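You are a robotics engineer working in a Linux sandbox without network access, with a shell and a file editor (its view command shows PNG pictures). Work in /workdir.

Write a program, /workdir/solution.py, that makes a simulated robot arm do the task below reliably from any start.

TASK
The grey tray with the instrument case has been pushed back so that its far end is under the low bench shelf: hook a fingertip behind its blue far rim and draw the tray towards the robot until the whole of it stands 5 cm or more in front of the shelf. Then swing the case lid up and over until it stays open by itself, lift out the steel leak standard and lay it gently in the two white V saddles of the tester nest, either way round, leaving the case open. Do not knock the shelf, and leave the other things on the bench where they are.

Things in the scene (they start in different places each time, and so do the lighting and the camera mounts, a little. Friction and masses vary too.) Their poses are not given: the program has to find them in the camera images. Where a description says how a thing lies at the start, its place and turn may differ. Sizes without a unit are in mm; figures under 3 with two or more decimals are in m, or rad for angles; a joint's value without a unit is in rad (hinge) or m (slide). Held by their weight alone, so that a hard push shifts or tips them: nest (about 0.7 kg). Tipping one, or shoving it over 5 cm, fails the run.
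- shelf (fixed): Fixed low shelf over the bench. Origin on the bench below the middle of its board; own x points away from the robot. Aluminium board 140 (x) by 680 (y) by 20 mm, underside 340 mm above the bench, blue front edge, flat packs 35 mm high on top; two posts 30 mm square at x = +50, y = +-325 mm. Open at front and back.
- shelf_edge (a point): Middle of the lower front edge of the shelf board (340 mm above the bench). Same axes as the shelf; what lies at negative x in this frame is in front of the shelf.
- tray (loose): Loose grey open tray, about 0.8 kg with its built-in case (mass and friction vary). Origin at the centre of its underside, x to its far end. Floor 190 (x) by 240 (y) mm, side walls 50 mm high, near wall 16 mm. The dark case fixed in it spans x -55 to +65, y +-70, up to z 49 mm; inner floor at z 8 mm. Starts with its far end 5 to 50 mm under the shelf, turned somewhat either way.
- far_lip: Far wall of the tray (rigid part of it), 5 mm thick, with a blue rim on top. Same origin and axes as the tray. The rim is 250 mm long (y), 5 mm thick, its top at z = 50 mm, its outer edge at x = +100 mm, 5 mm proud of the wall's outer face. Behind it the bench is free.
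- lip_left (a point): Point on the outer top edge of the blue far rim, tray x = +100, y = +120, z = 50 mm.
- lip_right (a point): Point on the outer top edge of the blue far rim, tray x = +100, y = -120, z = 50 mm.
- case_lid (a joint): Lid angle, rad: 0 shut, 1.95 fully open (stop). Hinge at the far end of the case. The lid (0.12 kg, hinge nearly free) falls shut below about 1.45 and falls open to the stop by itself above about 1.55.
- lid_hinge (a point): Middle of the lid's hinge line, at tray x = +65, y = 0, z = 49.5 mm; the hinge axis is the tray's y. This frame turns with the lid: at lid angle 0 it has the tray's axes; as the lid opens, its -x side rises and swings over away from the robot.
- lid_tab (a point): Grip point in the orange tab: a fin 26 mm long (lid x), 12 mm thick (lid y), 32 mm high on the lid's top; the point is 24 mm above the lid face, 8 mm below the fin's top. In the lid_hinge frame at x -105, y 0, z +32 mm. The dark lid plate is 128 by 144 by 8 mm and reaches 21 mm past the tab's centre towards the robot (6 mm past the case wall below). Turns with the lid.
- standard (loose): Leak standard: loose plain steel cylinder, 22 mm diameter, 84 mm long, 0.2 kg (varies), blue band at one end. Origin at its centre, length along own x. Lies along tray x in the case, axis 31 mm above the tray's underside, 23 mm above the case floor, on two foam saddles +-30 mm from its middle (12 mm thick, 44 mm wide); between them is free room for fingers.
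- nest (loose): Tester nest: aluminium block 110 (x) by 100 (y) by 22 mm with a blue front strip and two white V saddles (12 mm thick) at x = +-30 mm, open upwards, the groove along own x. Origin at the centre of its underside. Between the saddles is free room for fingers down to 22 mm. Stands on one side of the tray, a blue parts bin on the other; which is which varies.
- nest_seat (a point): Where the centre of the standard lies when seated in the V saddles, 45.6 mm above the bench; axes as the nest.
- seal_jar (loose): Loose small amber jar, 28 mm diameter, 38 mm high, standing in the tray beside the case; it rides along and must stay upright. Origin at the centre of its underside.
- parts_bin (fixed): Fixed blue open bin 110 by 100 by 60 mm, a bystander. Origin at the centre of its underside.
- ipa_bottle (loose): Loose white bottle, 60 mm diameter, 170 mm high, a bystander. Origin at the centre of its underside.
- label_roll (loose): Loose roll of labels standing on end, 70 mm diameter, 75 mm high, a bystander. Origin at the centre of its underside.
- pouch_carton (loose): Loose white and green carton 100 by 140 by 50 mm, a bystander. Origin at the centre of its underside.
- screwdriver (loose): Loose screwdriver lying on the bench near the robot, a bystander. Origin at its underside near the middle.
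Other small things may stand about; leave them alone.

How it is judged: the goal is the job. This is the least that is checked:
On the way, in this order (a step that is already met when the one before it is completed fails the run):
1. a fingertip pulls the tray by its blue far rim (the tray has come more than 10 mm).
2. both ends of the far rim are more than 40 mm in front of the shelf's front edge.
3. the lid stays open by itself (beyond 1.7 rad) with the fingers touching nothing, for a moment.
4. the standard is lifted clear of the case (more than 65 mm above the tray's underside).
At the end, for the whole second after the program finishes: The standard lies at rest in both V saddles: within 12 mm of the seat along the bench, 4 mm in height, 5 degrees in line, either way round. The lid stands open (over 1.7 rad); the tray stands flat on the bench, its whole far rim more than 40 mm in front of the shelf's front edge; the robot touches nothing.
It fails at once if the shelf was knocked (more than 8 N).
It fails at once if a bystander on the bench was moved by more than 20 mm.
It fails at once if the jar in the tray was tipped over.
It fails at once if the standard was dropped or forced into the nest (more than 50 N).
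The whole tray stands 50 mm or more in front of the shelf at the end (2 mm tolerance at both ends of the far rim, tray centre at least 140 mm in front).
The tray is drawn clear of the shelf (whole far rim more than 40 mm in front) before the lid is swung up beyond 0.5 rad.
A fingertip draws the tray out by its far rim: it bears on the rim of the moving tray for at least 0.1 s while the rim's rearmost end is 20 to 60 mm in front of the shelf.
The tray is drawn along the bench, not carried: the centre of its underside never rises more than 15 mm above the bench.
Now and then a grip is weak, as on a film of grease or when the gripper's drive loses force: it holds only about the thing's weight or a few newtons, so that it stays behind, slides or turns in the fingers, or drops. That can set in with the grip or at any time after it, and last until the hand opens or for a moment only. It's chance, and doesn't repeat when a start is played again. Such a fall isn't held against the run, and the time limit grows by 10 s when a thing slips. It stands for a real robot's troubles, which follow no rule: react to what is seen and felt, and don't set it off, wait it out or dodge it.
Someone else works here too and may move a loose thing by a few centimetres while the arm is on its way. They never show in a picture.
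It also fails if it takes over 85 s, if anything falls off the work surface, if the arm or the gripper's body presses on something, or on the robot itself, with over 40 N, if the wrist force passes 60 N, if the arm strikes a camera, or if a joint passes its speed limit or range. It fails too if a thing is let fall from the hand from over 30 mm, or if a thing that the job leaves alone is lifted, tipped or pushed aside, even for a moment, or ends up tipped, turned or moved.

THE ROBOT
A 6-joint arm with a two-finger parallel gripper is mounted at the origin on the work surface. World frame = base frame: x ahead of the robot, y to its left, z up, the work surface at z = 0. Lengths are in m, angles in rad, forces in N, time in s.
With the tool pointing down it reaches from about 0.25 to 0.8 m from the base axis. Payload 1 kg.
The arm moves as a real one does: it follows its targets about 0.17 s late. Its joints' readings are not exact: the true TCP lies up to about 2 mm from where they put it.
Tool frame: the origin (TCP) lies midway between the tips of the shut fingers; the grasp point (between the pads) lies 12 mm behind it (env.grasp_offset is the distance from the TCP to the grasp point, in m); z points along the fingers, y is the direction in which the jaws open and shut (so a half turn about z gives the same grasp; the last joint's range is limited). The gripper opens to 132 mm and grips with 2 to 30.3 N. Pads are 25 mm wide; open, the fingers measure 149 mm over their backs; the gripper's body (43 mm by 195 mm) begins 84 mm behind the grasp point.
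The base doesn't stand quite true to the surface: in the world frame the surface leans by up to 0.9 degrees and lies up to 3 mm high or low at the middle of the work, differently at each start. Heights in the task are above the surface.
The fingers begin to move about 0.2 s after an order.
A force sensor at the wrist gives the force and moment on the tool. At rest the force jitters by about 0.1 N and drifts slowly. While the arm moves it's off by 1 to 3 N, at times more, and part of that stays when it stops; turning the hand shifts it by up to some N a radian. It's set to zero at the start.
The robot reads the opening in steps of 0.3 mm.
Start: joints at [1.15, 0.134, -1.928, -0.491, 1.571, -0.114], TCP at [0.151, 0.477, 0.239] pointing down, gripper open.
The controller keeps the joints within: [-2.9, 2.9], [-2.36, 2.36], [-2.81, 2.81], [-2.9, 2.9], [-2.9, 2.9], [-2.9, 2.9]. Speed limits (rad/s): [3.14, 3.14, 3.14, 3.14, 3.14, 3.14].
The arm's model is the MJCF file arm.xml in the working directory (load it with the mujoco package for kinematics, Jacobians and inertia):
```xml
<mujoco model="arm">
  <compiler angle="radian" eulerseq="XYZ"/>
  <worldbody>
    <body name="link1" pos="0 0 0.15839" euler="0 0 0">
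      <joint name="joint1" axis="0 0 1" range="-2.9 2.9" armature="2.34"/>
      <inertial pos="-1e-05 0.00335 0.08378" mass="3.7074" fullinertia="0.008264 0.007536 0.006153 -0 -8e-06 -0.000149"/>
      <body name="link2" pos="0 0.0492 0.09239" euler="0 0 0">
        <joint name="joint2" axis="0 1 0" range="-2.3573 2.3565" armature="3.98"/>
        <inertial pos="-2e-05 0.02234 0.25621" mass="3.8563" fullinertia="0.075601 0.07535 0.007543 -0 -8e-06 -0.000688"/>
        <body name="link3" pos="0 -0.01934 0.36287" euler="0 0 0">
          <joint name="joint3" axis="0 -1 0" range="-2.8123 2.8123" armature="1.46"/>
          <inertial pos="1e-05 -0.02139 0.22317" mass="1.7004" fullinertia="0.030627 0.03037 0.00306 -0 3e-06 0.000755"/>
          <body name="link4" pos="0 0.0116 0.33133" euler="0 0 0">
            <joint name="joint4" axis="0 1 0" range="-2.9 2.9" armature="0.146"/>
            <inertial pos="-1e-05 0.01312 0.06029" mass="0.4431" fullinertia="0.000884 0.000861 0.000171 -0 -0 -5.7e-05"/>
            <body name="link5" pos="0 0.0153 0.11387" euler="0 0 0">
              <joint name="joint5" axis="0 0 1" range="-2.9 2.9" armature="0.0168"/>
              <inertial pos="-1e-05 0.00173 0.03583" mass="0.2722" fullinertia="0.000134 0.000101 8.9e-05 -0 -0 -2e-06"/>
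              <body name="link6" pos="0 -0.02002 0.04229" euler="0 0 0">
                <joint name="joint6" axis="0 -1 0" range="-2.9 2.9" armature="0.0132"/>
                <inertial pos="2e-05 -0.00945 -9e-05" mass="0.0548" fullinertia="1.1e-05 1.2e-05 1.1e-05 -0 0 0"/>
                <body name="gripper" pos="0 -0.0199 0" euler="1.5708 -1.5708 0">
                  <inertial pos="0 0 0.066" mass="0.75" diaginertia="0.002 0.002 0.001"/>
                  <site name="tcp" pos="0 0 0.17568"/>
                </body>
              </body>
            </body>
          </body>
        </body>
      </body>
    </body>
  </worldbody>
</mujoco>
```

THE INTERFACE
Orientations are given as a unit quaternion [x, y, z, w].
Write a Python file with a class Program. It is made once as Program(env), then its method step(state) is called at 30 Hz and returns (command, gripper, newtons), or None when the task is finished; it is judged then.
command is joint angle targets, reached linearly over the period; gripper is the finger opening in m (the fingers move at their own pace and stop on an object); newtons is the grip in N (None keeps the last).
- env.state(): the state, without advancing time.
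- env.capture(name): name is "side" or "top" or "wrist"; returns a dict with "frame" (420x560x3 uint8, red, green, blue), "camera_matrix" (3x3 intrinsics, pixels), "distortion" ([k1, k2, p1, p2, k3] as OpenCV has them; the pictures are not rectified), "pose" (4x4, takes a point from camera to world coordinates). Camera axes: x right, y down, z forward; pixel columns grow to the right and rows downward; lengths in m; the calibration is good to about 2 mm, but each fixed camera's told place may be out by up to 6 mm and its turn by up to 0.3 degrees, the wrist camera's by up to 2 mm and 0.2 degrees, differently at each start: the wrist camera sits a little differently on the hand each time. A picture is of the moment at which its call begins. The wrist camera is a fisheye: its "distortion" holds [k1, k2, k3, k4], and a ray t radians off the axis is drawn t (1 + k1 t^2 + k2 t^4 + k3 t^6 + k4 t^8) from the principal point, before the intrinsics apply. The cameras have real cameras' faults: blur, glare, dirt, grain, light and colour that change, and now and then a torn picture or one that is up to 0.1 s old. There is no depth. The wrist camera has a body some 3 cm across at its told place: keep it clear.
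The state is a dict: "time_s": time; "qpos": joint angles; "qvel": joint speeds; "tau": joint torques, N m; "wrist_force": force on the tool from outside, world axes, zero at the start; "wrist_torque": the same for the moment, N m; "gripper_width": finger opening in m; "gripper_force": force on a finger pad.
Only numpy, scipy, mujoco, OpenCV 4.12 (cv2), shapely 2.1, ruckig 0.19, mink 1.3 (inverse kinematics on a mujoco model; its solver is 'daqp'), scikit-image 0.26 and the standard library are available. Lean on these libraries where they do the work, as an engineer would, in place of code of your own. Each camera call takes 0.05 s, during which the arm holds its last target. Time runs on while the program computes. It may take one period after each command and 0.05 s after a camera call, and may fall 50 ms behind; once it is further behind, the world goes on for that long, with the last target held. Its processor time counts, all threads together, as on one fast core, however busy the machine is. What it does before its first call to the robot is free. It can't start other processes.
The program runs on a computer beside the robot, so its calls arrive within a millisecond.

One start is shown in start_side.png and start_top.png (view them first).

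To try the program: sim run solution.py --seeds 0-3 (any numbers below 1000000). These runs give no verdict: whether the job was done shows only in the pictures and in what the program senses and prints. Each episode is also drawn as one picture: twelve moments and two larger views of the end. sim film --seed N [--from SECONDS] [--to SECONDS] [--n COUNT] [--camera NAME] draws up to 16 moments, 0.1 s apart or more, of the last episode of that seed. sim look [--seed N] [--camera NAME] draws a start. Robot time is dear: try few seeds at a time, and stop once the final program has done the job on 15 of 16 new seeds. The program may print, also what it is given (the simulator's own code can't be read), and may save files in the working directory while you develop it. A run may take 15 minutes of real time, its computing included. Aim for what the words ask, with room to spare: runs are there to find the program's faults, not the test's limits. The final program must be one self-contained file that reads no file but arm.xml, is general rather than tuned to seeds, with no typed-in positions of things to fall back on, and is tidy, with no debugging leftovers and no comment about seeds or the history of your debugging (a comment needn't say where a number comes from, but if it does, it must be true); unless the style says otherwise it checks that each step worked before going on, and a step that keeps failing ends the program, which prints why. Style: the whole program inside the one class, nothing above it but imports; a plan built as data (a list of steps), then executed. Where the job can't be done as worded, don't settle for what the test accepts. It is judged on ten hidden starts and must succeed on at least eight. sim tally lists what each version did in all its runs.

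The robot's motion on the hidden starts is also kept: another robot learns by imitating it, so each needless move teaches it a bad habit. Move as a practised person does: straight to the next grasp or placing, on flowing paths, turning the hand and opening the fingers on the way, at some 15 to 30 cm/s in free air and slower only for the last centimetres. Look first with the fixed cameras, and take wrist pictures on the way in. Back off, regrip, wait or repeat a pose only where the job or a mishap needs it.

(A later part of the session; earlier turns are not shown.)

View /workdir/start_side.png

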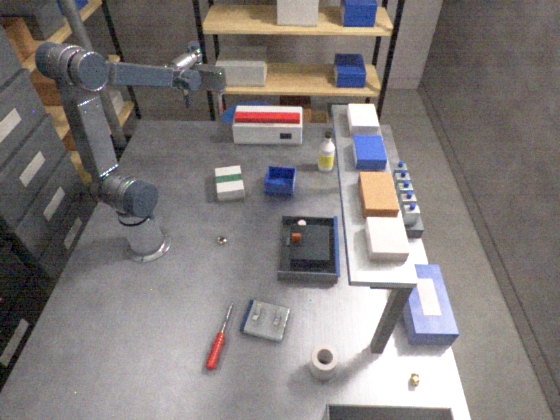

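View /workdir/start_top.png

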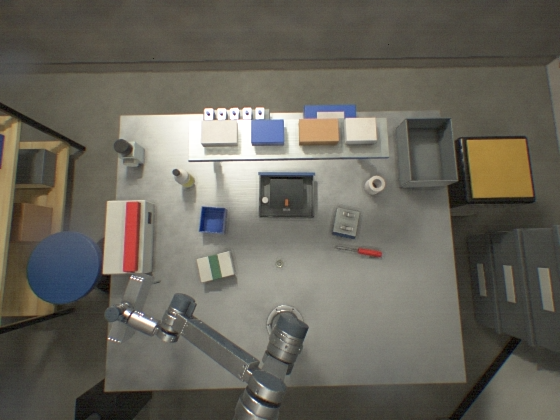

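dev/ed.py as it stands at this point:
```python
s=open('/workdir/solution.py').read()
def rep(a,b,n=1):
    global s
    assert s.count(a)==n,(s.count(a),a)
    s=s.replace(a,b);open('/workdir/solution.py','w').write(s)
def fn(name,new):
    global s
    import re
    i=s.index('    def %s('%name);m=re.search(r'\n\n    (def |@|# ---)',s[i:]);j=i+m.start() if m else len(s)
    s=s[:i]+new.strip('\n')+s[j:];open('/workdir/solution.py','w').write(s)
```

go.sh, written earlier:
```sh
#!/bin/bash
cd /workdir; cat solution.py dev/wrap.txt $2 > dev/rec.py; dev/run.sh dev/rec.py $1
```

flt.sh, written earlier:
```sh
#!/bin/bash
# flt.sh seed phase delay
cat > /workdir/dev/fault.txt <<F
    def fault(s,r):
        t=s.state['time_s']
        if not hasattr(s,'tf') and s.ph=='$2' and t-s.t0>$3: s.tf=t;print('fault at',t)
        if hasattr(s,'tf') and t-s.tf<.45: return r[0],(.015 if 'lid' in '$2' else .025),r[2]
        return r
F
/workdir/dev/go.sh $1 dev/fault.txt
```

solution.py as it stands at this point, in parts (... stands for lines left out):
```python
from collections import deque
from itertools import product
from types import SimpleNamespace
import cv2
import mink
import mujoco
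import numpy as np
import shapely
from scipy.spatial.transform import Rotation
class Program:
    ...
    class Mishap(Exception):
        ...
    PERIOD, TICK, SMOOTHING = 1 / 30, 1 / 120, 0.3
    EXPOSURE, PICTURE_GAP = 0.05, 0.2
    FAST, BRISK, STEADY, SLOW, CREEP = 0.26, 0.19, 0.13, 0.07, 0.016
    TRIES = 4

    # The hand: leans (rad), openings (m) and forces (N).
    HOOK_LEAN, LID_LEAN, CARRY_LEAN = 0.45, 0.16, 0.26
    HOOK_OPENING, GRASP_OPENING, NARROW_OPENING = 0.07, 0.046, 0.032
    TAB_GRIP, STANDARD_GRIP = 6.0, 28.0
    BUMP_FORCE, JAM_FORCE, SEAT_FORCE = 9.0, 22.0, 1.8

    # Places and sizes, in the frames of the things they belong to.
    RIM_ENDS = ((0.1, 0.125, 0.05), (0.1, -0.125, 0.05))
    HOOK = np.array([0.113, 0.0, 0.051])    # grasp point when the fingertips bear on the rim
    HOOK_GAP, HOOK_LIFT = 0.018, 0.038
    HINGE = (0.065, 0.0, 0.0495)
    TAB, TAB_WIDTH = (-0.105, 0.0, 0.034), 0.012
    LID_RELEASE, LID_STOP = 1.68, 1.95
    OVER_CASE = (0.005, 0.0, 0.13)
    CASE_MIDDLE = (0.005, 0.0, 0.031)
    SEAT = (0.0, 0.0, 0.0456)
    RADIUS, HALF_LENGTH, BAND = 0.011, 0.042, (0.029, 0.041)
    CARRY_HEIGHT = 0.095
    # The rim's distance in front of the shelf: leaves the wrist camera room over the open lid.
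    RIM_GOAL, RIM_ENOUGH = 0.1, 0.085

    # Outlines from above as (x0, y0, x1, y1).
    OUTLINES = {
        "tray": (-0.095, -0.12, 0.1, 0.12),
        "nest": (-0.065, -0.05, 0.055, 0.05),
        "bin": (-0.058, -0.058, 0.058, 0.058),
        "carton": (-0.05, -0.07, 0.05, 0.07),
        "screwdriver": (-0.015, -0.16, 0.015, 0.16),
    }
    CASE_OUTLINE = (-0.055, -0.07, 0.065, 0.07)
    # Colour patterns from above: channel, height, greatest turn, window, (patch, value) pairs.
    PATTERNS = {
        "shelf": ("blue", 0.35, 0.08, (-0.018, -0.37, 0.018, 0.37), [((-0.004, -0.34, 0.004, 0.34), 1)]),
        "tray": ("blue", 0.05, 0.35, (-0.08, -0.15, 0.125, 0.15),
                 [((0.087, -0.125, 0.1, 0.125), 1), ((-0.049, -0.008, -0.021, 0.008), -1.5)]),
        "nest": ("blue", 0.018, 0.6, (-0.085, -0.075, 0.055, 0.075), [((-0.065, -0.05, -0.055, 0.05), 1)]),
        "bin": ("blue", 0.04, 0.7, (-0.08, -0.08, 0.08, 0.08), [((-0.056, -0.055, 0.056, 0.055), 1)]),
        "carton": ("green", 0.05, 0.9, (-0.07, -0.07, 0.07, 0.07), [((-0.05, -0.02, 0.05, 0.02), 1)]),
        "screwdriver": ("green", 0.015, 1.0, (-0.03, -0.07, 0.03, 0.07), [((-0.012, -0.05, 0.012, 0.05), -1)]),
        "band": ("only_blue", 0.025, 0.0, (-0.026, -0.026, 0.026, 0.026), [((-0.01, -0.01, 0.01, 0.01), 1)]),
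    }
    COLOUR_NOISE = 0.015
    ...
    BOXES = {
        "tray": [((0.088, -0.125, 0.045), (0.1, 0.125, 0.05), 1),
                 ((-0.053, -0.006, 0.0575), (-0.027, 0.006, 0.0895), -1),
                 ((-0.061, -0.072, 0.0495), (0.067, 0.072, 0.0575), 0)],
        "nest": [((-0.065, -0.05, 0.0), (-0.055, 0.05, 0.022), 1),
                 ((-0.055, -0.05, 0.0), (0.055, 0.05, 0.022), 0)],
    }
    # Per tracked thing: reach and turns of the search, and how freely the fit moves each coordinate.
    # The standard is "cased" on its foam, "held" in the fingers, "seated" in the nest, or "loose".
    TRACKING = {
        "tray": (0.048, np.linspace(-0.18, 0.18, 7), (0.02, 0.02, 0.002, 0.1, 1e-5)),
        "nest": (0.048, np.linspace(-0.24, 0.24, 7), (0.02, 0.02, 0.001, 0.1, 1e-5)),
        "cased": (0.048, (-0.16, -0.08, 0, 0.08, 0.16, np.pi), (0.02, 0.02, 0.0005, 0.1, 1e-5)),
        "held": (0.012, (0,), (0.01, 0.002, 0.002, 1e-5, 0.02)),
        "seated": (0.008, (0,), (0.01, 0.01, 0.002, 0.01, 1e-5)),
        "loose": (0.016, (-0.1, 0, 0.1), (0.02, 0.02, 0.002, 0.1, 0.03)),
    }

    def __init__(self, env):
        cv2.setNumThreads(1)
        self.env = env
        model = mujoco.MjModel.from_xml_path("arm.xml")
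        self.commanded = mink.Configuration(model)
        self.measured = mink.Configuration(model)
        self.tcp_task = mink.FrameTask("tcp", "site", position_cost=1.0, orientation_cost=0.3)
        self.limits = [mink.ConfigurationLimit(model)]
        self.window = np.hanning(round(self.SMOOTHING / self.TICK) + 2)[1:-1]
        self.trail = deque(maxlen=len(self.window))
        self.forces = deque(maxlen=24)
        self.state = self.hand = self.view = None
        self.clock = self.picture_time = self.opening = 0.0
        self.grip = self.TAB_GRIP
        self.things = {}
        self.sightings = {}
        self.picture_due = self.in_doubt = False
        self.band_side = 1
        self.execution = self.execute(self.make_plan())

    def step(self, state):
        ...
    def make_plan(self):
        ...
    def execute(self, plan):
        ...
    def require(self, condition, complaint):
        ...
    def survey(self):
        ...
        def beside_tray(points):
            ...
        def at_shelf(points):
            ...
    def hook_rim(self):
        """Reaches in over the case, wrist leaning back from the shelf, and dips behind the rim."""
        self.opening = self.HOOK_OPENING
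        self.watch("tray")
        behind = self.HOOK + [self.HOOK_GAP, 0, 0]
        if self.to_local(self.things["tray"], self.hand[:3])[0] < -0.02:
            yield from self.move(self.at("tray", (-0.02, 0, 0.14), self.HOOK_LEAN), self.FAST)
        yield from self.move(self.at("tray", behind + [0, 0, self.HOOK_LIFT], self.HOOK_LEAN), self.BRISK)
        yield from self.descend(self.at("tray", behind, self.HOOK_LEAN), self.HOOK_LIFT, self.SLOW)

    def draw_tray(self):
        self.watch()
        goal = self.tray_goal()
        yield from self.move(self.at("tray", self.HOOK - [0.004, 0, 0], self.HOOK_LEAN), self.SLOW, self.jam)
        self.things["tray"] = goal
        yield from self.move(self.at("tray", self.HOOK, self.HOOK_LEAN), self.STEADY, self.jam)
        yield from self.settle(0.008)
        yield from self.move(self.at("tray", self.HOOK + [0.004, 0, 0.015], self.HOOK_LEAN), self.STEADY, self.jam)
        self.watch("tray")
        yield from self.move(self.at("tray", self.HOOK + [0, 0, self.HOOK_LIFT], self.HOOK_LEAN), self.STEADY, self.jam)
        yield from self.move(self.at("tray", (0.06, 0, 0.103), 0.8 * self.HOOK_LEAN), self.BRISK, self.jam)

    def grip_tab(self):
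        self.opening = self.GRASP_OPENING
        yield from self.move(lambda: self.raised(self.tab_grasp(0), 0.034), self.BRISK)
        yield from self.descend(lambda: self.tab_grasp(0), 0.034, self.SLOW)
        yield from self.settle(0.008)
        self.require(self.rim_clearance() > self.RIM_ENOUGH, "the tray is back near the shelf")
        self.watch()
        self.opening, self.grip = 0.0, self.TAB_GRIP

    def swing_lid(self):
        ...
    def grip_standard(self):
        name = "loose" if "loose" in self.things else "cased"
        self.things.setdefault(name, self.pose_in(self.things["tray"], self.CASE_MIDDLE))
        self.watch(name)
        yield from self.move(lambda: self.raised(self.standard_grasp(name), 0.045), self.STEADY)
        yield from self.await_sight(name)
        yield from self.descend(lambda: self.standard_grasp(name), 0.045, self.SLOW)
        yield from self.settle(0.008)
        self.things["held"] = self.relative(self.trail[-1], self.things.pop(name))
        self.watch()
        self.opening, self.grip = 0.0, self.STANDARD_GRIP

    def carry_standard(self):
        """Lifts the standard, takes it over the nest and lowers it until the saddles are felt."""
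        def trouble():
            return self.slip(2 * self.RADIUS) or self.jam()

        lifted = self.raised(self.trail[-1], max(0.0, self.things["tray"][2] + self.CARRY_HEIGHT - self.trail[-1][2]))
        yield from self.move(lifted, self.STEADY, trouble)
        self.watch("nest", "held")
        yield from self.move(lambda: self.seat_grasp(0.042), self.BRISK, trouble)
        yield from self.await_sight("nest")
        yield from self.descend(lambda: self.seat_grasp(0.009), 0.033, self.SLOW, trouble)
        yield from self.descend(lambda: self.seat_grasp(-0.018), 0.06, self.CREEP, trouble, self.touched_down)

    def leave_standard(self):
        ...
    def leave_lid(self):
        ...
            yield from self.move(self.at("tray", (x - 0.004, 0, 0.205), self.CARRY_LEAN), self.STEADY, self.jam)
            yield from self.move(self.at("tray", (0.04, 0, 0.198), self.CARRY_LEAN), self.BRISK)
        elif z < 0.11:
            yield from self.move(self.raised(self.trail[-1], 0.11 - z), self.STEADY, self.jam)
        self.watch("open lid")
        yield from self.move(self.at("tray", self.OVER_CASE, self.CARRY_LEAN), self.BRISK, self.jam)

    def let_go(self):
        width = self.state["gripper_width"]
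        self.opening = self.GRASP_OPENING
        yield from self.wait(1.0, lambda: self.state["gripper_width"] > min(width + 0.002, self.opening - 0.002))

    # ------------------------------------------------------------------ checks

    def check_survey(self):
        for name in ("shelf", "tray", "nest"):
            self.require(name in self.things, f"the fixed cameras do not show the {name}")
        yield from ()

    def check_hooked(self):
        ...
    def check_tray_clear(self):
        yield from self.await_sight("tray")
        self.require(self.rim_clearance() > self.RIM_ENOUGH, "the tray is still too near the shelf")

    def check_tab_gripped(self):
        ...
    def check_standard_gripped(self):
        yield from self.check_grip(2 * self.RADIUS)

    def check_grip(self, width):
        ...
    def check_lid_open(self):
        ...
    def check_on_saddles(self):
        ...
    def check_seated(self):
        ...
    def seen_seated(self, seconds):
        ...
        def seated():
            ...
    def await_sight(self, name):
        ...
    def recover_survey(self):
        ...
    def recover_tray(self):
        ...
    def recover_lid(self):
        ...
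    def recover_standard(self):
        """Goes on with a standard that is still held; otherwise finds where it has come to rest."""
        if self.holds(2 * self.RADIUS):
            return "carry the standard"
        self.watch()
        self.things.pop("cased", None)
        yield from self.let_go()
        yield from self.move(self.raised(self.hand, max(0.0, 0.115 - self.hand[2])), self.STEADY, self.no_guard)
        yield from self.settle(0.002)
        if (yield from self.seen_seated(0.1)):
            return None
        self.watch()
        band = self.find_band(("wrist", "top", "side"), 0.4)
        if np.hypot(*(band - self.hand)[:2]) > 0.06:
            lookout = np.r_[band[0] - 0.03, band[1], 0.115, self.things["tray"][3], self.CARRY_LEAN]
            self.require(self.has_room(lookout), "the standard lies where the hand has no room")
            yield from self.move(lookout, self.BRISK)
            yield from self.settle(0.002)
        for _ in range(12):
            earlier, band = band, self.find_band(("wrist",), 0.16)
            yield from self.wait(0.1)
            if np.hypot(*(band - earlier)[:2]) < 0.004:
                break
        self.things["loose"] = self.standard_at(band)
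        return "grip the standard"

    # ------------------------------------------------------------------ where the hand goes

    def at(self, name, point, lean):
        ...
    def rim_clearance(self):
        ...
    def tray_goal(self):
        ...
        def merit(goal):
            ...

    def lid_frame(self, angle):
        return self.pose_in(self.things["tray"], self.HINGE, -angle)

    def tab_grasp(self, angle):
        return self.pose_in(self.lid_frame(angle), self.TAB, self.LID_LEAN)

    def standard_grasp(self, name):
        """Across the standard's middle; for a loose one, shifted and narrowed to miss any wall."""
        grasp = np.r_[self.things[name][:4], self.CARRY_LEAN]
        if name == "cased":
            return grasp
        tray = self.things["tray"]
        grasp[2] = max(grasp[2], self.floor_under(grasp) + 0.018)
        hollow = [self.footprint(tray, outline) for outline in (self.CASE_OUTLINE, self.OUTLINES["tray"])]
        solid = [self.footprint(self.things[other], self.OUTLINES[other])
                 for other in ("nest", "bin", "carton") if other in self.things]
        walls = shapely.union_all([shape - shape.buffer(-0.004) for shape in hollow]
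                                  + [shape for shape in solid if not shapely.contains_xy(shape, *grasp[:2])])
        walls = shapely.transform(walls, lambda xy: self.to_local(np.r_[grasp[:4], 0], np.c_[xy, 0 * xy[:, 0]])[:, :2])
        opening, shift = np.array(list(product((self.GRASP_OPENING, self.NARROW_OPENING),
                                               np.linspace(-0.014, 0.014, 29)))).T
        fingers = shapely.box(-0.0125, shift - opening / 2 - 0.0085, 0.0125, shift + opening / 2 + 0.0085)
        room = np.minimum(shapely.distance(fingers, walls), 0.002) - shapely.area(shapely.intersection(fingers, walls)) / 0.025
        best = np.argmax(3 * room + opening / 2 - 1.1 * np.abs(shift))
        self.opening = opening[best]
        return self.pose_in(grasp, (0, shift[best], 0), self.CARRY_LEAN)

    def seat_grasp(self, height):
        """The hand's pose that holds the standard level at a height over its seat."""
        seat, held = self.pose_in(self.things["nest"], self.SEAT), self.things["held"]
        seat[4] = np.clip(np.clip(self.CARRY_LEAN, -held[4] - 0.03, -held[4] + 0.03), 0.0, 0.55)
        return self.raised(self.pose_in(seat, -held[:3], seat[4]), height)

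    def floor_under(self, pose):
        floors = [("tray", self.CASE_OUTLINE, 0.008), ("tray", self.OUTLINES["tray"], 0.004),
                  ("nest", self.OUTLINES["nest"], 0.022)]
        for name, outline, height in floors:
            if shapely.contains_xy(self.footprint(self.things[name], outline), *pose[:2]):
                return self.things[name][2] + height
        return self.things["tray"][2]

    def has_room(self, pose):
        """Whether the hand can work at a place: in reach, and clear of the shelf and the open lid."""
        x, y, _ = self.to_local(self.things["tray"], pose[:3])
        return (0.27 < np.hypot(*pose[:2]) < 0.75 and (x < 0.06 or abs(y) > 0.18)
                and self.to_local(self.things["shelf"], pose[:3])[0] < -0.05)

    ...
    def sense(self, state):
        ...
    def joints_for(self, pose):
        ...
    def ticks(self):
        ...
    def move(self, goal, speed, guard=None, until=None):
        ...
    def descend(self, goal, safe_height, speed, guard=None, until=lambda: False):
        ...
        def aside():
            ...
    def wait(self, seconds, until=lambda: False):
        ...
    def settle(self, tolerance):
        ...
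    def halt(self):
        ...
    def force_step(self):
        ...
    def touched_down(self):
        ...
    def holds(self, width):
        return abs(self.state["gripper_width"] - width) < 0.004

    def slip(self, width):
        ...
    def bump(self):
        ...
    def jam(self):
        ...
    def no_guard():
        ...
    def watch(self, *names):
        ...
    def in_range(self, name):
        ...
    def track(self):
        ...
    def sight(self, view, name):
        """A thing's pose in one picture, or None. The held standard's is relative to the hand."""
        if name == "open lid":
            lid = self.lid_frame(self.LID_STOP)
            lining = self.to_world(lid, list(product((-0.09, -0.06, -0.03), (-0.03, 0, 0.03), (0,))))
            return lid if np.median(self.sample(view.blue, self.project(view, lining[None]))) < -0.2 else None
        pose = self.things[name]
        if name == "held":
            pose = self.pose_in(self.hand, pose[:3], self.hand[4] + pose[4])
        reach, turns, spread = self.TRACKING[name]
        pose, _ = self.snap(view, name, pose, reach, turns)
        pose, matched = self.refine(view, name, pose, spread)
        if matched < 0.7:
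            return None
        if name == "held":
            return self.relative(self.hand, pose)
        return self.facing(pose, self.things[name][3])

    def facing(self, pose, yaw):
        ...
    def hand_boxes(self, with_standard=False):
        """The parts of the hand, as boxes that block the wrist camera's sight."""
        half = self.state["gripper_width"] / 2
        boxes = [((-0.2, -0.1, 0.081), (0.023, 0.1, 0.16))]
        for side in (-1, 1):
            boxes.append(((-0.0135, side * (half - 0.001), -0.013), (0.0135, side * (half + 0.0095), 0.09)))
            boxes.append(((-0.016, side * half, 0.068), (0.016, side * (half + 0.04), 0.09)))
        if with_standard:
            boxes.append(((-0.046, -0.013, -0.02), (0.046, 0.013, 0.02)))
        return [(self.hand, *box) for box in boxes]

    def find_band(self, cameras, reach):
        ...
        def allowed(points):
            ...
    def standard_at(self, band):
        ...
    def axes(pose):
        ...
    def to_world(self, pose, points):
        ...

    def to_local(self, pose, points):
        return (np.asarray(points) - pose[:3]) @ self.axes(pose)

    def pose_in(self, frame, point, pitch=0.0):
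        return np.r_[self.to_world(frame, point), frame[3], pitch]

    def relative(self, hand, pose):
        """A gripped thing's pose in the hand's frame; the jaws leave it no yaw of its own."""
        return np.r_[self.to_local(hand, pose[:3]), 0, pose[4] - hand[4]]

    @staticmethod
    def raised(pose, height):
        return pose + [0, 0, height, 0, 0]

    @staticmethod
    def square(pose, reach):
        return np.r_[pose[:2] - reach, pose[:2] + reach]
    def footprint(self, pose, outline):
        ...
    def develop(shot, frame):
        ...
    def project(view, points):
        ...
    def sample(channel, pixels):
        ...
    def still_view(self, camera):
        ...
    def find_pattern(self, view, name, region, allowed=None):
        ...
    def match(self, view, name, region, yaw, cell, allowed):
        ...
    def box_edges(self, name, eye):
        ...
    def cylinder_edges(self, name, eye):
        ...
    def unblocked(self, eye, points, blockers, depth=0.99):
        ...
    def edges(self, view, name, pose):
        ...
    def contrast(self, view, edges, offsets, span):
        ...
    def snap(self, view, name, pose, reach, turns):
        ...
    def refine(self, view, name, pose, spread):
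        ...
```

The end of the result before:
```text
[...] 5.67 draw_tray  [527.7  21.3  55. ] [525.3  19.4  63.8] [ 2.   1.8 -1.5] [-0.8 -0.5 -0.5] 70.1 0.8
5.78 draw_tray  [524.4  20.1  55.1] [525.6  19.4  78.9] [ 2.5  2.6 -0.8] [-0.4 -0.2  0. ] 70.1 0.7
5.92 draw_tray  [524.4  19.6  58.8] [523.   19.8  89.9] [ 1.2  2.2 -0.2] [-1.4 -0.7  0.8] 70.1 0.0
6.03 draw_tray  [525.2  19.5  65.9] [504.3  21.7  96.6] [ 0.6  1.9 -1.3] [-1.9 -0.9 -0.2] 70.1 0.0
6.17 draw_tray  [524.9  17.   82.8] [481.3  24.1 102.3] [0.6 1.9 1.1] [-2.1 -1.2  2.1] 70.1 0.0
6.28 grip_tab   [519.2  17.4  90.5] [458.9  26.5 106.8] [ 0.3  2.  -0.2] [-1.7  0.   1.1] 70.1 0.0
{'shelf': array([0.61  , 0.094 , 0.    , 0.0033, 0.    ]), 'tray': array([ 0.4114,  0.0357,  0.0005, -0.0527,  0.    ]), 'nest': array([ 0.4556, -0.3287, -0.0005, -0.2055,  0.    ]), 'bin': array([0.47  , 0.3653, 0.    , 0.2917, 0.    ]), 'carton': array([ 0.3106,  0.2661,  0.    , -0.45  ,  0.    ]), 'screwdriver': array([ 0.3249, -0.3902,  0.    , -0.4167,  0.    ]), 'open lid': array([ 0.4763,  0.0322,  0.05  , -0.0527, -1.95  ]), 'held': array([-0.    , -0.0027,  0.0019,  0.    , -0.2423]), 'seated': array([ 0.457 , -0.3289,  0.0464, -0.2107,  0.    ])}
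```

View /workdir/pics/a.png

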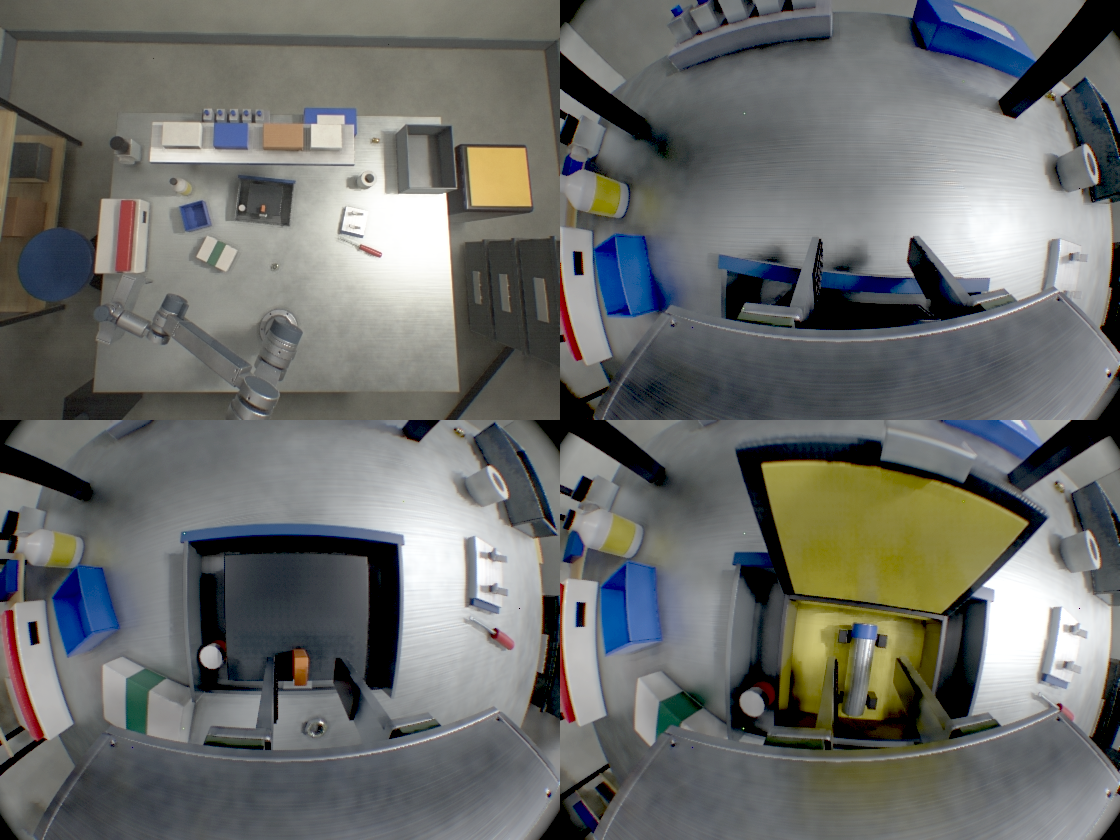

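```bash
cd /workdir/dev; sed -i 's/pics=s.pics,/pics=s.pics[:3]+s.pics[3:][-75:],/' wrap.txt; python - <<'E'
from ed import *
rep("    HOOK_OPENING, GRASP_OPENING, NARROW_OPENING = 0.07, 0.046, 0.032\n","    HOOK_OPENING, GRASP_OPENING = 0.1, 0.046\n")
rep("\n    # Places and sizes,",'''    # Ways to grip the standard; by its ends only where it has fallen beside a wall.
    ACROSS = SimpleNamespace(turn=0.0, lean=CARRY_LEAN, width=0.022, opening=GRASP_OPENING)
    BY_ENDS = SimpleNamespace(turn=np.pi / 2, lean=0.12, width=0.084, opening=0.104)

    # Places and sizes,''')
rep("        self.band_side = 1\n","        self.band_side, self.way = 1, self.ACROSS\n")
rep("RIM_GOAL, RIM_ENOUGH = 0.1, 0.085","RIM_GOAL, RIM_MIDDLE_LEAST, RIM_END_LEAST = 0.1, 0.088, 0.07")
rep("    CASE_OUTLINE = (-0.055, -0.07, 0.065, 0.07)\n","    CASE_OUTLINE = (-0.055, -0.07, 0.065, 0.07)\n    OPEN_LID_OUTLINE = (0.083, -0.075, 0.14, 0.075)\n    BODY_OUTLINE, CAMERA_OUTLINE = (-0.06, -0.1, 0.012, 0.1), (0.0, 0.005, 0.08, 0.04)\n")
rep('"cased": (0.048, (-0.16, -0.08, 0, 0.08, 0.16, np.pi), (0.02, 0.02, 0.0005, 0.1, 1e-5))','"cased": (0.048, (0, np.pi), (0.02, 0.02, 0.0003, 0.002, 1e-5))')
rep('"loose": (0.016, (-0.1, 0, 0.1), (0.02, 0.02, 0.002, 0.1, 0.03))','"loose": (0.016, (0,), (0.02, 0.02, 0.002, 0.02, 0.02))')
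rep("        if matched < 0.7:","        if matched < (0.7 if name in self.BOXES else 0.6):")
rep("self.rim_clearance() > self.RIM_ENOUGH","self.tray_is_clear()",4)
fn("rim_clearance",'''
    def tray_is_clear(self):
        ends = self.to_world(self.things["tray"], self.RIM_ENDS)
        in_front = -self.to_local(self.things["shelf"], ends)[:, 0]
        return in_front.mean() > self.RIM_MIDDLE_LEAST and in_front.min() > self.RIM_END_LEAST
''')
rep('''        self.watch("tray")
        yield from self.move(self.at("tray", self.HOOK + [0, 0, self.HOOK_LIFT], self.HOOK_LEAN), self.STEADY, self.jam)
''','''        yield from self.move(self.at("tray", self.HOOK + [0, 0, self.HOOK_LIFT], self.HOOK_LEAN), self.STEADY, self.jam)
        self.watch("tray")
        self.opening = self.GRASP_OPENING
''')
rep('''        self.watch(name)
        yield from self.move(lambda: self.raised(self.standard_grasp(name), 0.045), self.STEADY)
        yield from self.await_sight(name)
        yield from self.descend(lambda: self.standard_grasp(name), 0.045, self.SLOW)
''','''        self.watch(name)
        self.opening = self.way.opening
        hover = 0.045 if name == "cased" else 0.07
        yield from self.move(lambda: self.raised(self.standard_grasp(name), hover), self.STEADY)
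        yield from self.await_sight(name)
        yield from self.descend(lambda: self.standard_grasp(name), hover, self.SLOW)
''')
rep('''        self.things["held"] = self.relative(self.trail[-1], self.things.pop(name))
''','''        self.things["held"] = self.relative(self.trail[-1], self.things.pop(name))
        self.things["held"][1] = 0.0    # the closing jaws centre it
''')
rep("2 * self.RADIUS","self.way.width",4)
rep('''        self.watch("nest", "held")
''','''        self.watch(*(("nest", "held") if self.way is self.ACROSS else ("nest",)))
''')
fn("let_go",'''
    def let_go(self):
        width = self.state["gripper_width"]
        if self.opening == 0:
            self.opening = max(self.GRASP_OPENING, width + 0.02)
            yield from self.wait(1.0, lambda: self.state["gripper_width"] > width + 0.002)
''')
rep("- width) < 0.004","- width) < 0.0022")
fn("relative",'''
    def relative(self, hand, pose):
        """A gripped thing's pose in the hand's frame; the jaws square it to whole quarter turns."""
        yaw = np.pi / 2 * round((pose[3] - hand[3]) / (np.pi / 2))
        return np.r_[self.to_local(hand, pose[:3]), yaw, pose[4] - hand[4]]
''')
fn("standard_grasp",'''
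    def standard_grasp(self, name):
        if name == "cased":
            return np.r_[self.things[name][:4], self.way.lean]
        return self.loose_grasp(self.way)[0]

    def loose_grasp(self, way):
        """A grasp on the fallen standard that misses the walls near it, and the room it leaves."""
        standard, tray = self.things["loose"], self.things["tray"]
        side = np.copysign(1, self.to_local(tray, standard[:3])[1])
        centre = np.r_[standard[:2], max(standard[2], self.floor_under(standard) + 0.018),
                       standard[3] - side * way.turn, 0]
        hollow = [self.footprint(tray, outline) for outline in (self.CASE_OUTLINE, self.OUTLINES["tray"])]
        solid = [self.footprint(self.things[name], self.OUTLINES[name])
                 for name in ("nest", "bin", "carton") if name in self.things]
        walls = shapely.union_all([shape - shape.buffer(-0.005) for shape in hollow]
                                  + [shape for shape in solid if not shapely.contains_xy(shape, *centre[:2])])
        half, back = way.opening / 2 + 0.007, -0.0125 - 0.03 * way.lean
        options = []
        for shift, twist in product(np.linspace(-0.018, 0.018, 19), (0, -0.12, 0.12)):
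            if way is self.ACROSS:
                offset, room = (0, shift, 0), (way.opening - way.width) / 2 - abs(shift)
            else:
                offset, room = (shift, 0, 0), (0.014 - abs(shift)) / 2
            grasp = self.pose_in(centre, offset, way.lean) + [0, 0, 0, twist, 0]
            gap = walls.distance(self.footprint(grasp, (back, -half, 0.0125, half)))
            options.append((grasp, min(room - 0.01 * abs(twist), 1.5 * gap) if gap > 0 else room - 1))
        grasp, room = max(options, key=lambda option: option[1])
        lid = self.footprint(tray, self.OPEN_LID_OUTLINE)
        fouls_lid = any(lid.intersects(self.footprint(grasp, part)) for part in (self.BODY_OUTLINE, self.CAMERA_OUTLINE))
        return grasp, -1 if fouls_lid else room
''')
fn("seat_grasp",'''
    def seat_grasp(self, height):
        """The hand's pose that holds the standard about level at a height over its seat."""
        seat, held = self.pose_in(self.things["nest"], self.SEAT, self.way.lean), self.things["held"]
        seat[3] -= held[3]
        if self.way is self.ACROSS:
            seat[4] = np.clip(np.clip(seat[4], -held[4] - 0.04, -held[4] + 0.04), 0.0, 0.55)
        return self.raised(self.pose_in(seat, -held[:3], seat[4]), height)
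''')
rep("abs(y) > 0.18","abs(y) > 0.115")
rep('''        self.things["loose"] = self.standard_at(band)
''','''        self.things["loose"] = self.standard_at(band)
        across, by_ends = (self.loose_grasp(way)[1] for way in (self.ACROSS, self.BY_ENDS))
        self.require(max(across, by_ends) > -0.01, "the standard lies where the fingers have no room")
        self.way = self.ACROSS if across > min(by_ends, 0.004) else self.BY_ENDS
''')
rep('''            boxes.append(((-0.046, -0.013, -0.02), (0.046, 0.013, 0.02)))''','''            corner = np.array((0.046, 0.013, 0.02) if self.way is self.ACROSS else (0.025, 0.046, 0.02))
            boxes.append((-corner, corner))''')
rep("        if self.holds(self.way.width):\n","        if self.opening == 0 and self.holds(self.way.width):\n")
E
./flt.sh 10 carry_standard 0.85; ./flt.sh 11 carry_standard 2.6; ./go.sh 12-15
```

```text
seed 10: ran (26.6 s, 0.2 s of it while the program computed)
  peaks (forces smoothed over 0.04 s; joint_speed as a share of its limit): {'wrist_N': 5.59, 'joint_speed': 0.29}
  printed:
    fault at 14.3667
    Could not carry the standard: the grip slipped. Trying again.
    Done: the standard lies in the nest.
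seed 10 drawn, picture: /workdir/pics/film_27_10.png
1 run
seed 11: ran (30.57 s, 0.23 s of it while the program computed)
  peaks (forces smoothed over 0.04 s; joint_speed as a share of its limit): {'wrist_N': 9.01, 'joint_speed': 0.29}
  printed:
    fault at 15.5917
    Could not carry the standard: the grip slipped. Trying again.
    Done: the standard lies in the nest.
seed 11 drawn, picture: /workdir/pics/film_28_11.png
1 run
seed 12: ran (19.93 s, 0.22 s of it while the program computed)
  peaks (forces smoothed over 0.04 s; joint_speed as a share of its limit): {'wrist_N': 9.15, 'joint_speed': 0.29}
  printed:
    Could not carry the standard: the standard is not down in the saddles. Trying again.
    Done: the standard lies in the nest.
seed 13: ran (21.92 s, 0.2 s of it while the program computed)
  peaks (forces smoothed over 0.04 s; joint_speed as a share of its limit): {'wrist_N': 5.9, 'joint_speed': 0.25}; upsets: ['nest was moved 32 mm at 1.2 s']
  printed:
    Could not carry the standard: the wrist camera does not show the nest. Trying again.
    Could not carry the standard: the wrist camera does not show the nest. Trying again.
    Could not carry the standard: the wrist camera does not show the nest. Trying again.
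    Giving up: cannot carry the standard: the wrist camera does not show the nest.
seed 14: ran (19.68 s, 0.2 s of it while the program computed)
  peaks (forces smoothed over 0.04 s; joint_speed as a share of its limit): {'wrist_N': 8.55, 'joint_speed': 0.26}
  printed:
    Done: the standard lies in the nest.
seed 15: ran (22.27 s, 0.19 s of it while the program computed)
  peaks (forces smoothed over 0.04 s; joint_speed as a share of its limit): {'wrist_N': 7.75, 'joint_speed': 0.26}
  printed:
    Could not carry the standard: the wrist camera does not show the nest. Trying again.
    Could not carry the standard: the wrist camera does not show the nest. Trying again.
    Could not carry the standard: the wrist camera does not show the nest. Trying again.
    Giving up: cannot carry the standard: the wrist camera does not show the nest.
seed 12 drawn, picture: /workdir/pics/film_32_12.png
seed 13 drawn, picture: /workdir/pics/film_32_13.png
seed 14 drawn, picture: /workdir/pics/film_32_14.png
seed 15 drawn, picture: /workdir/pics/film_32_15.png
4 run
```

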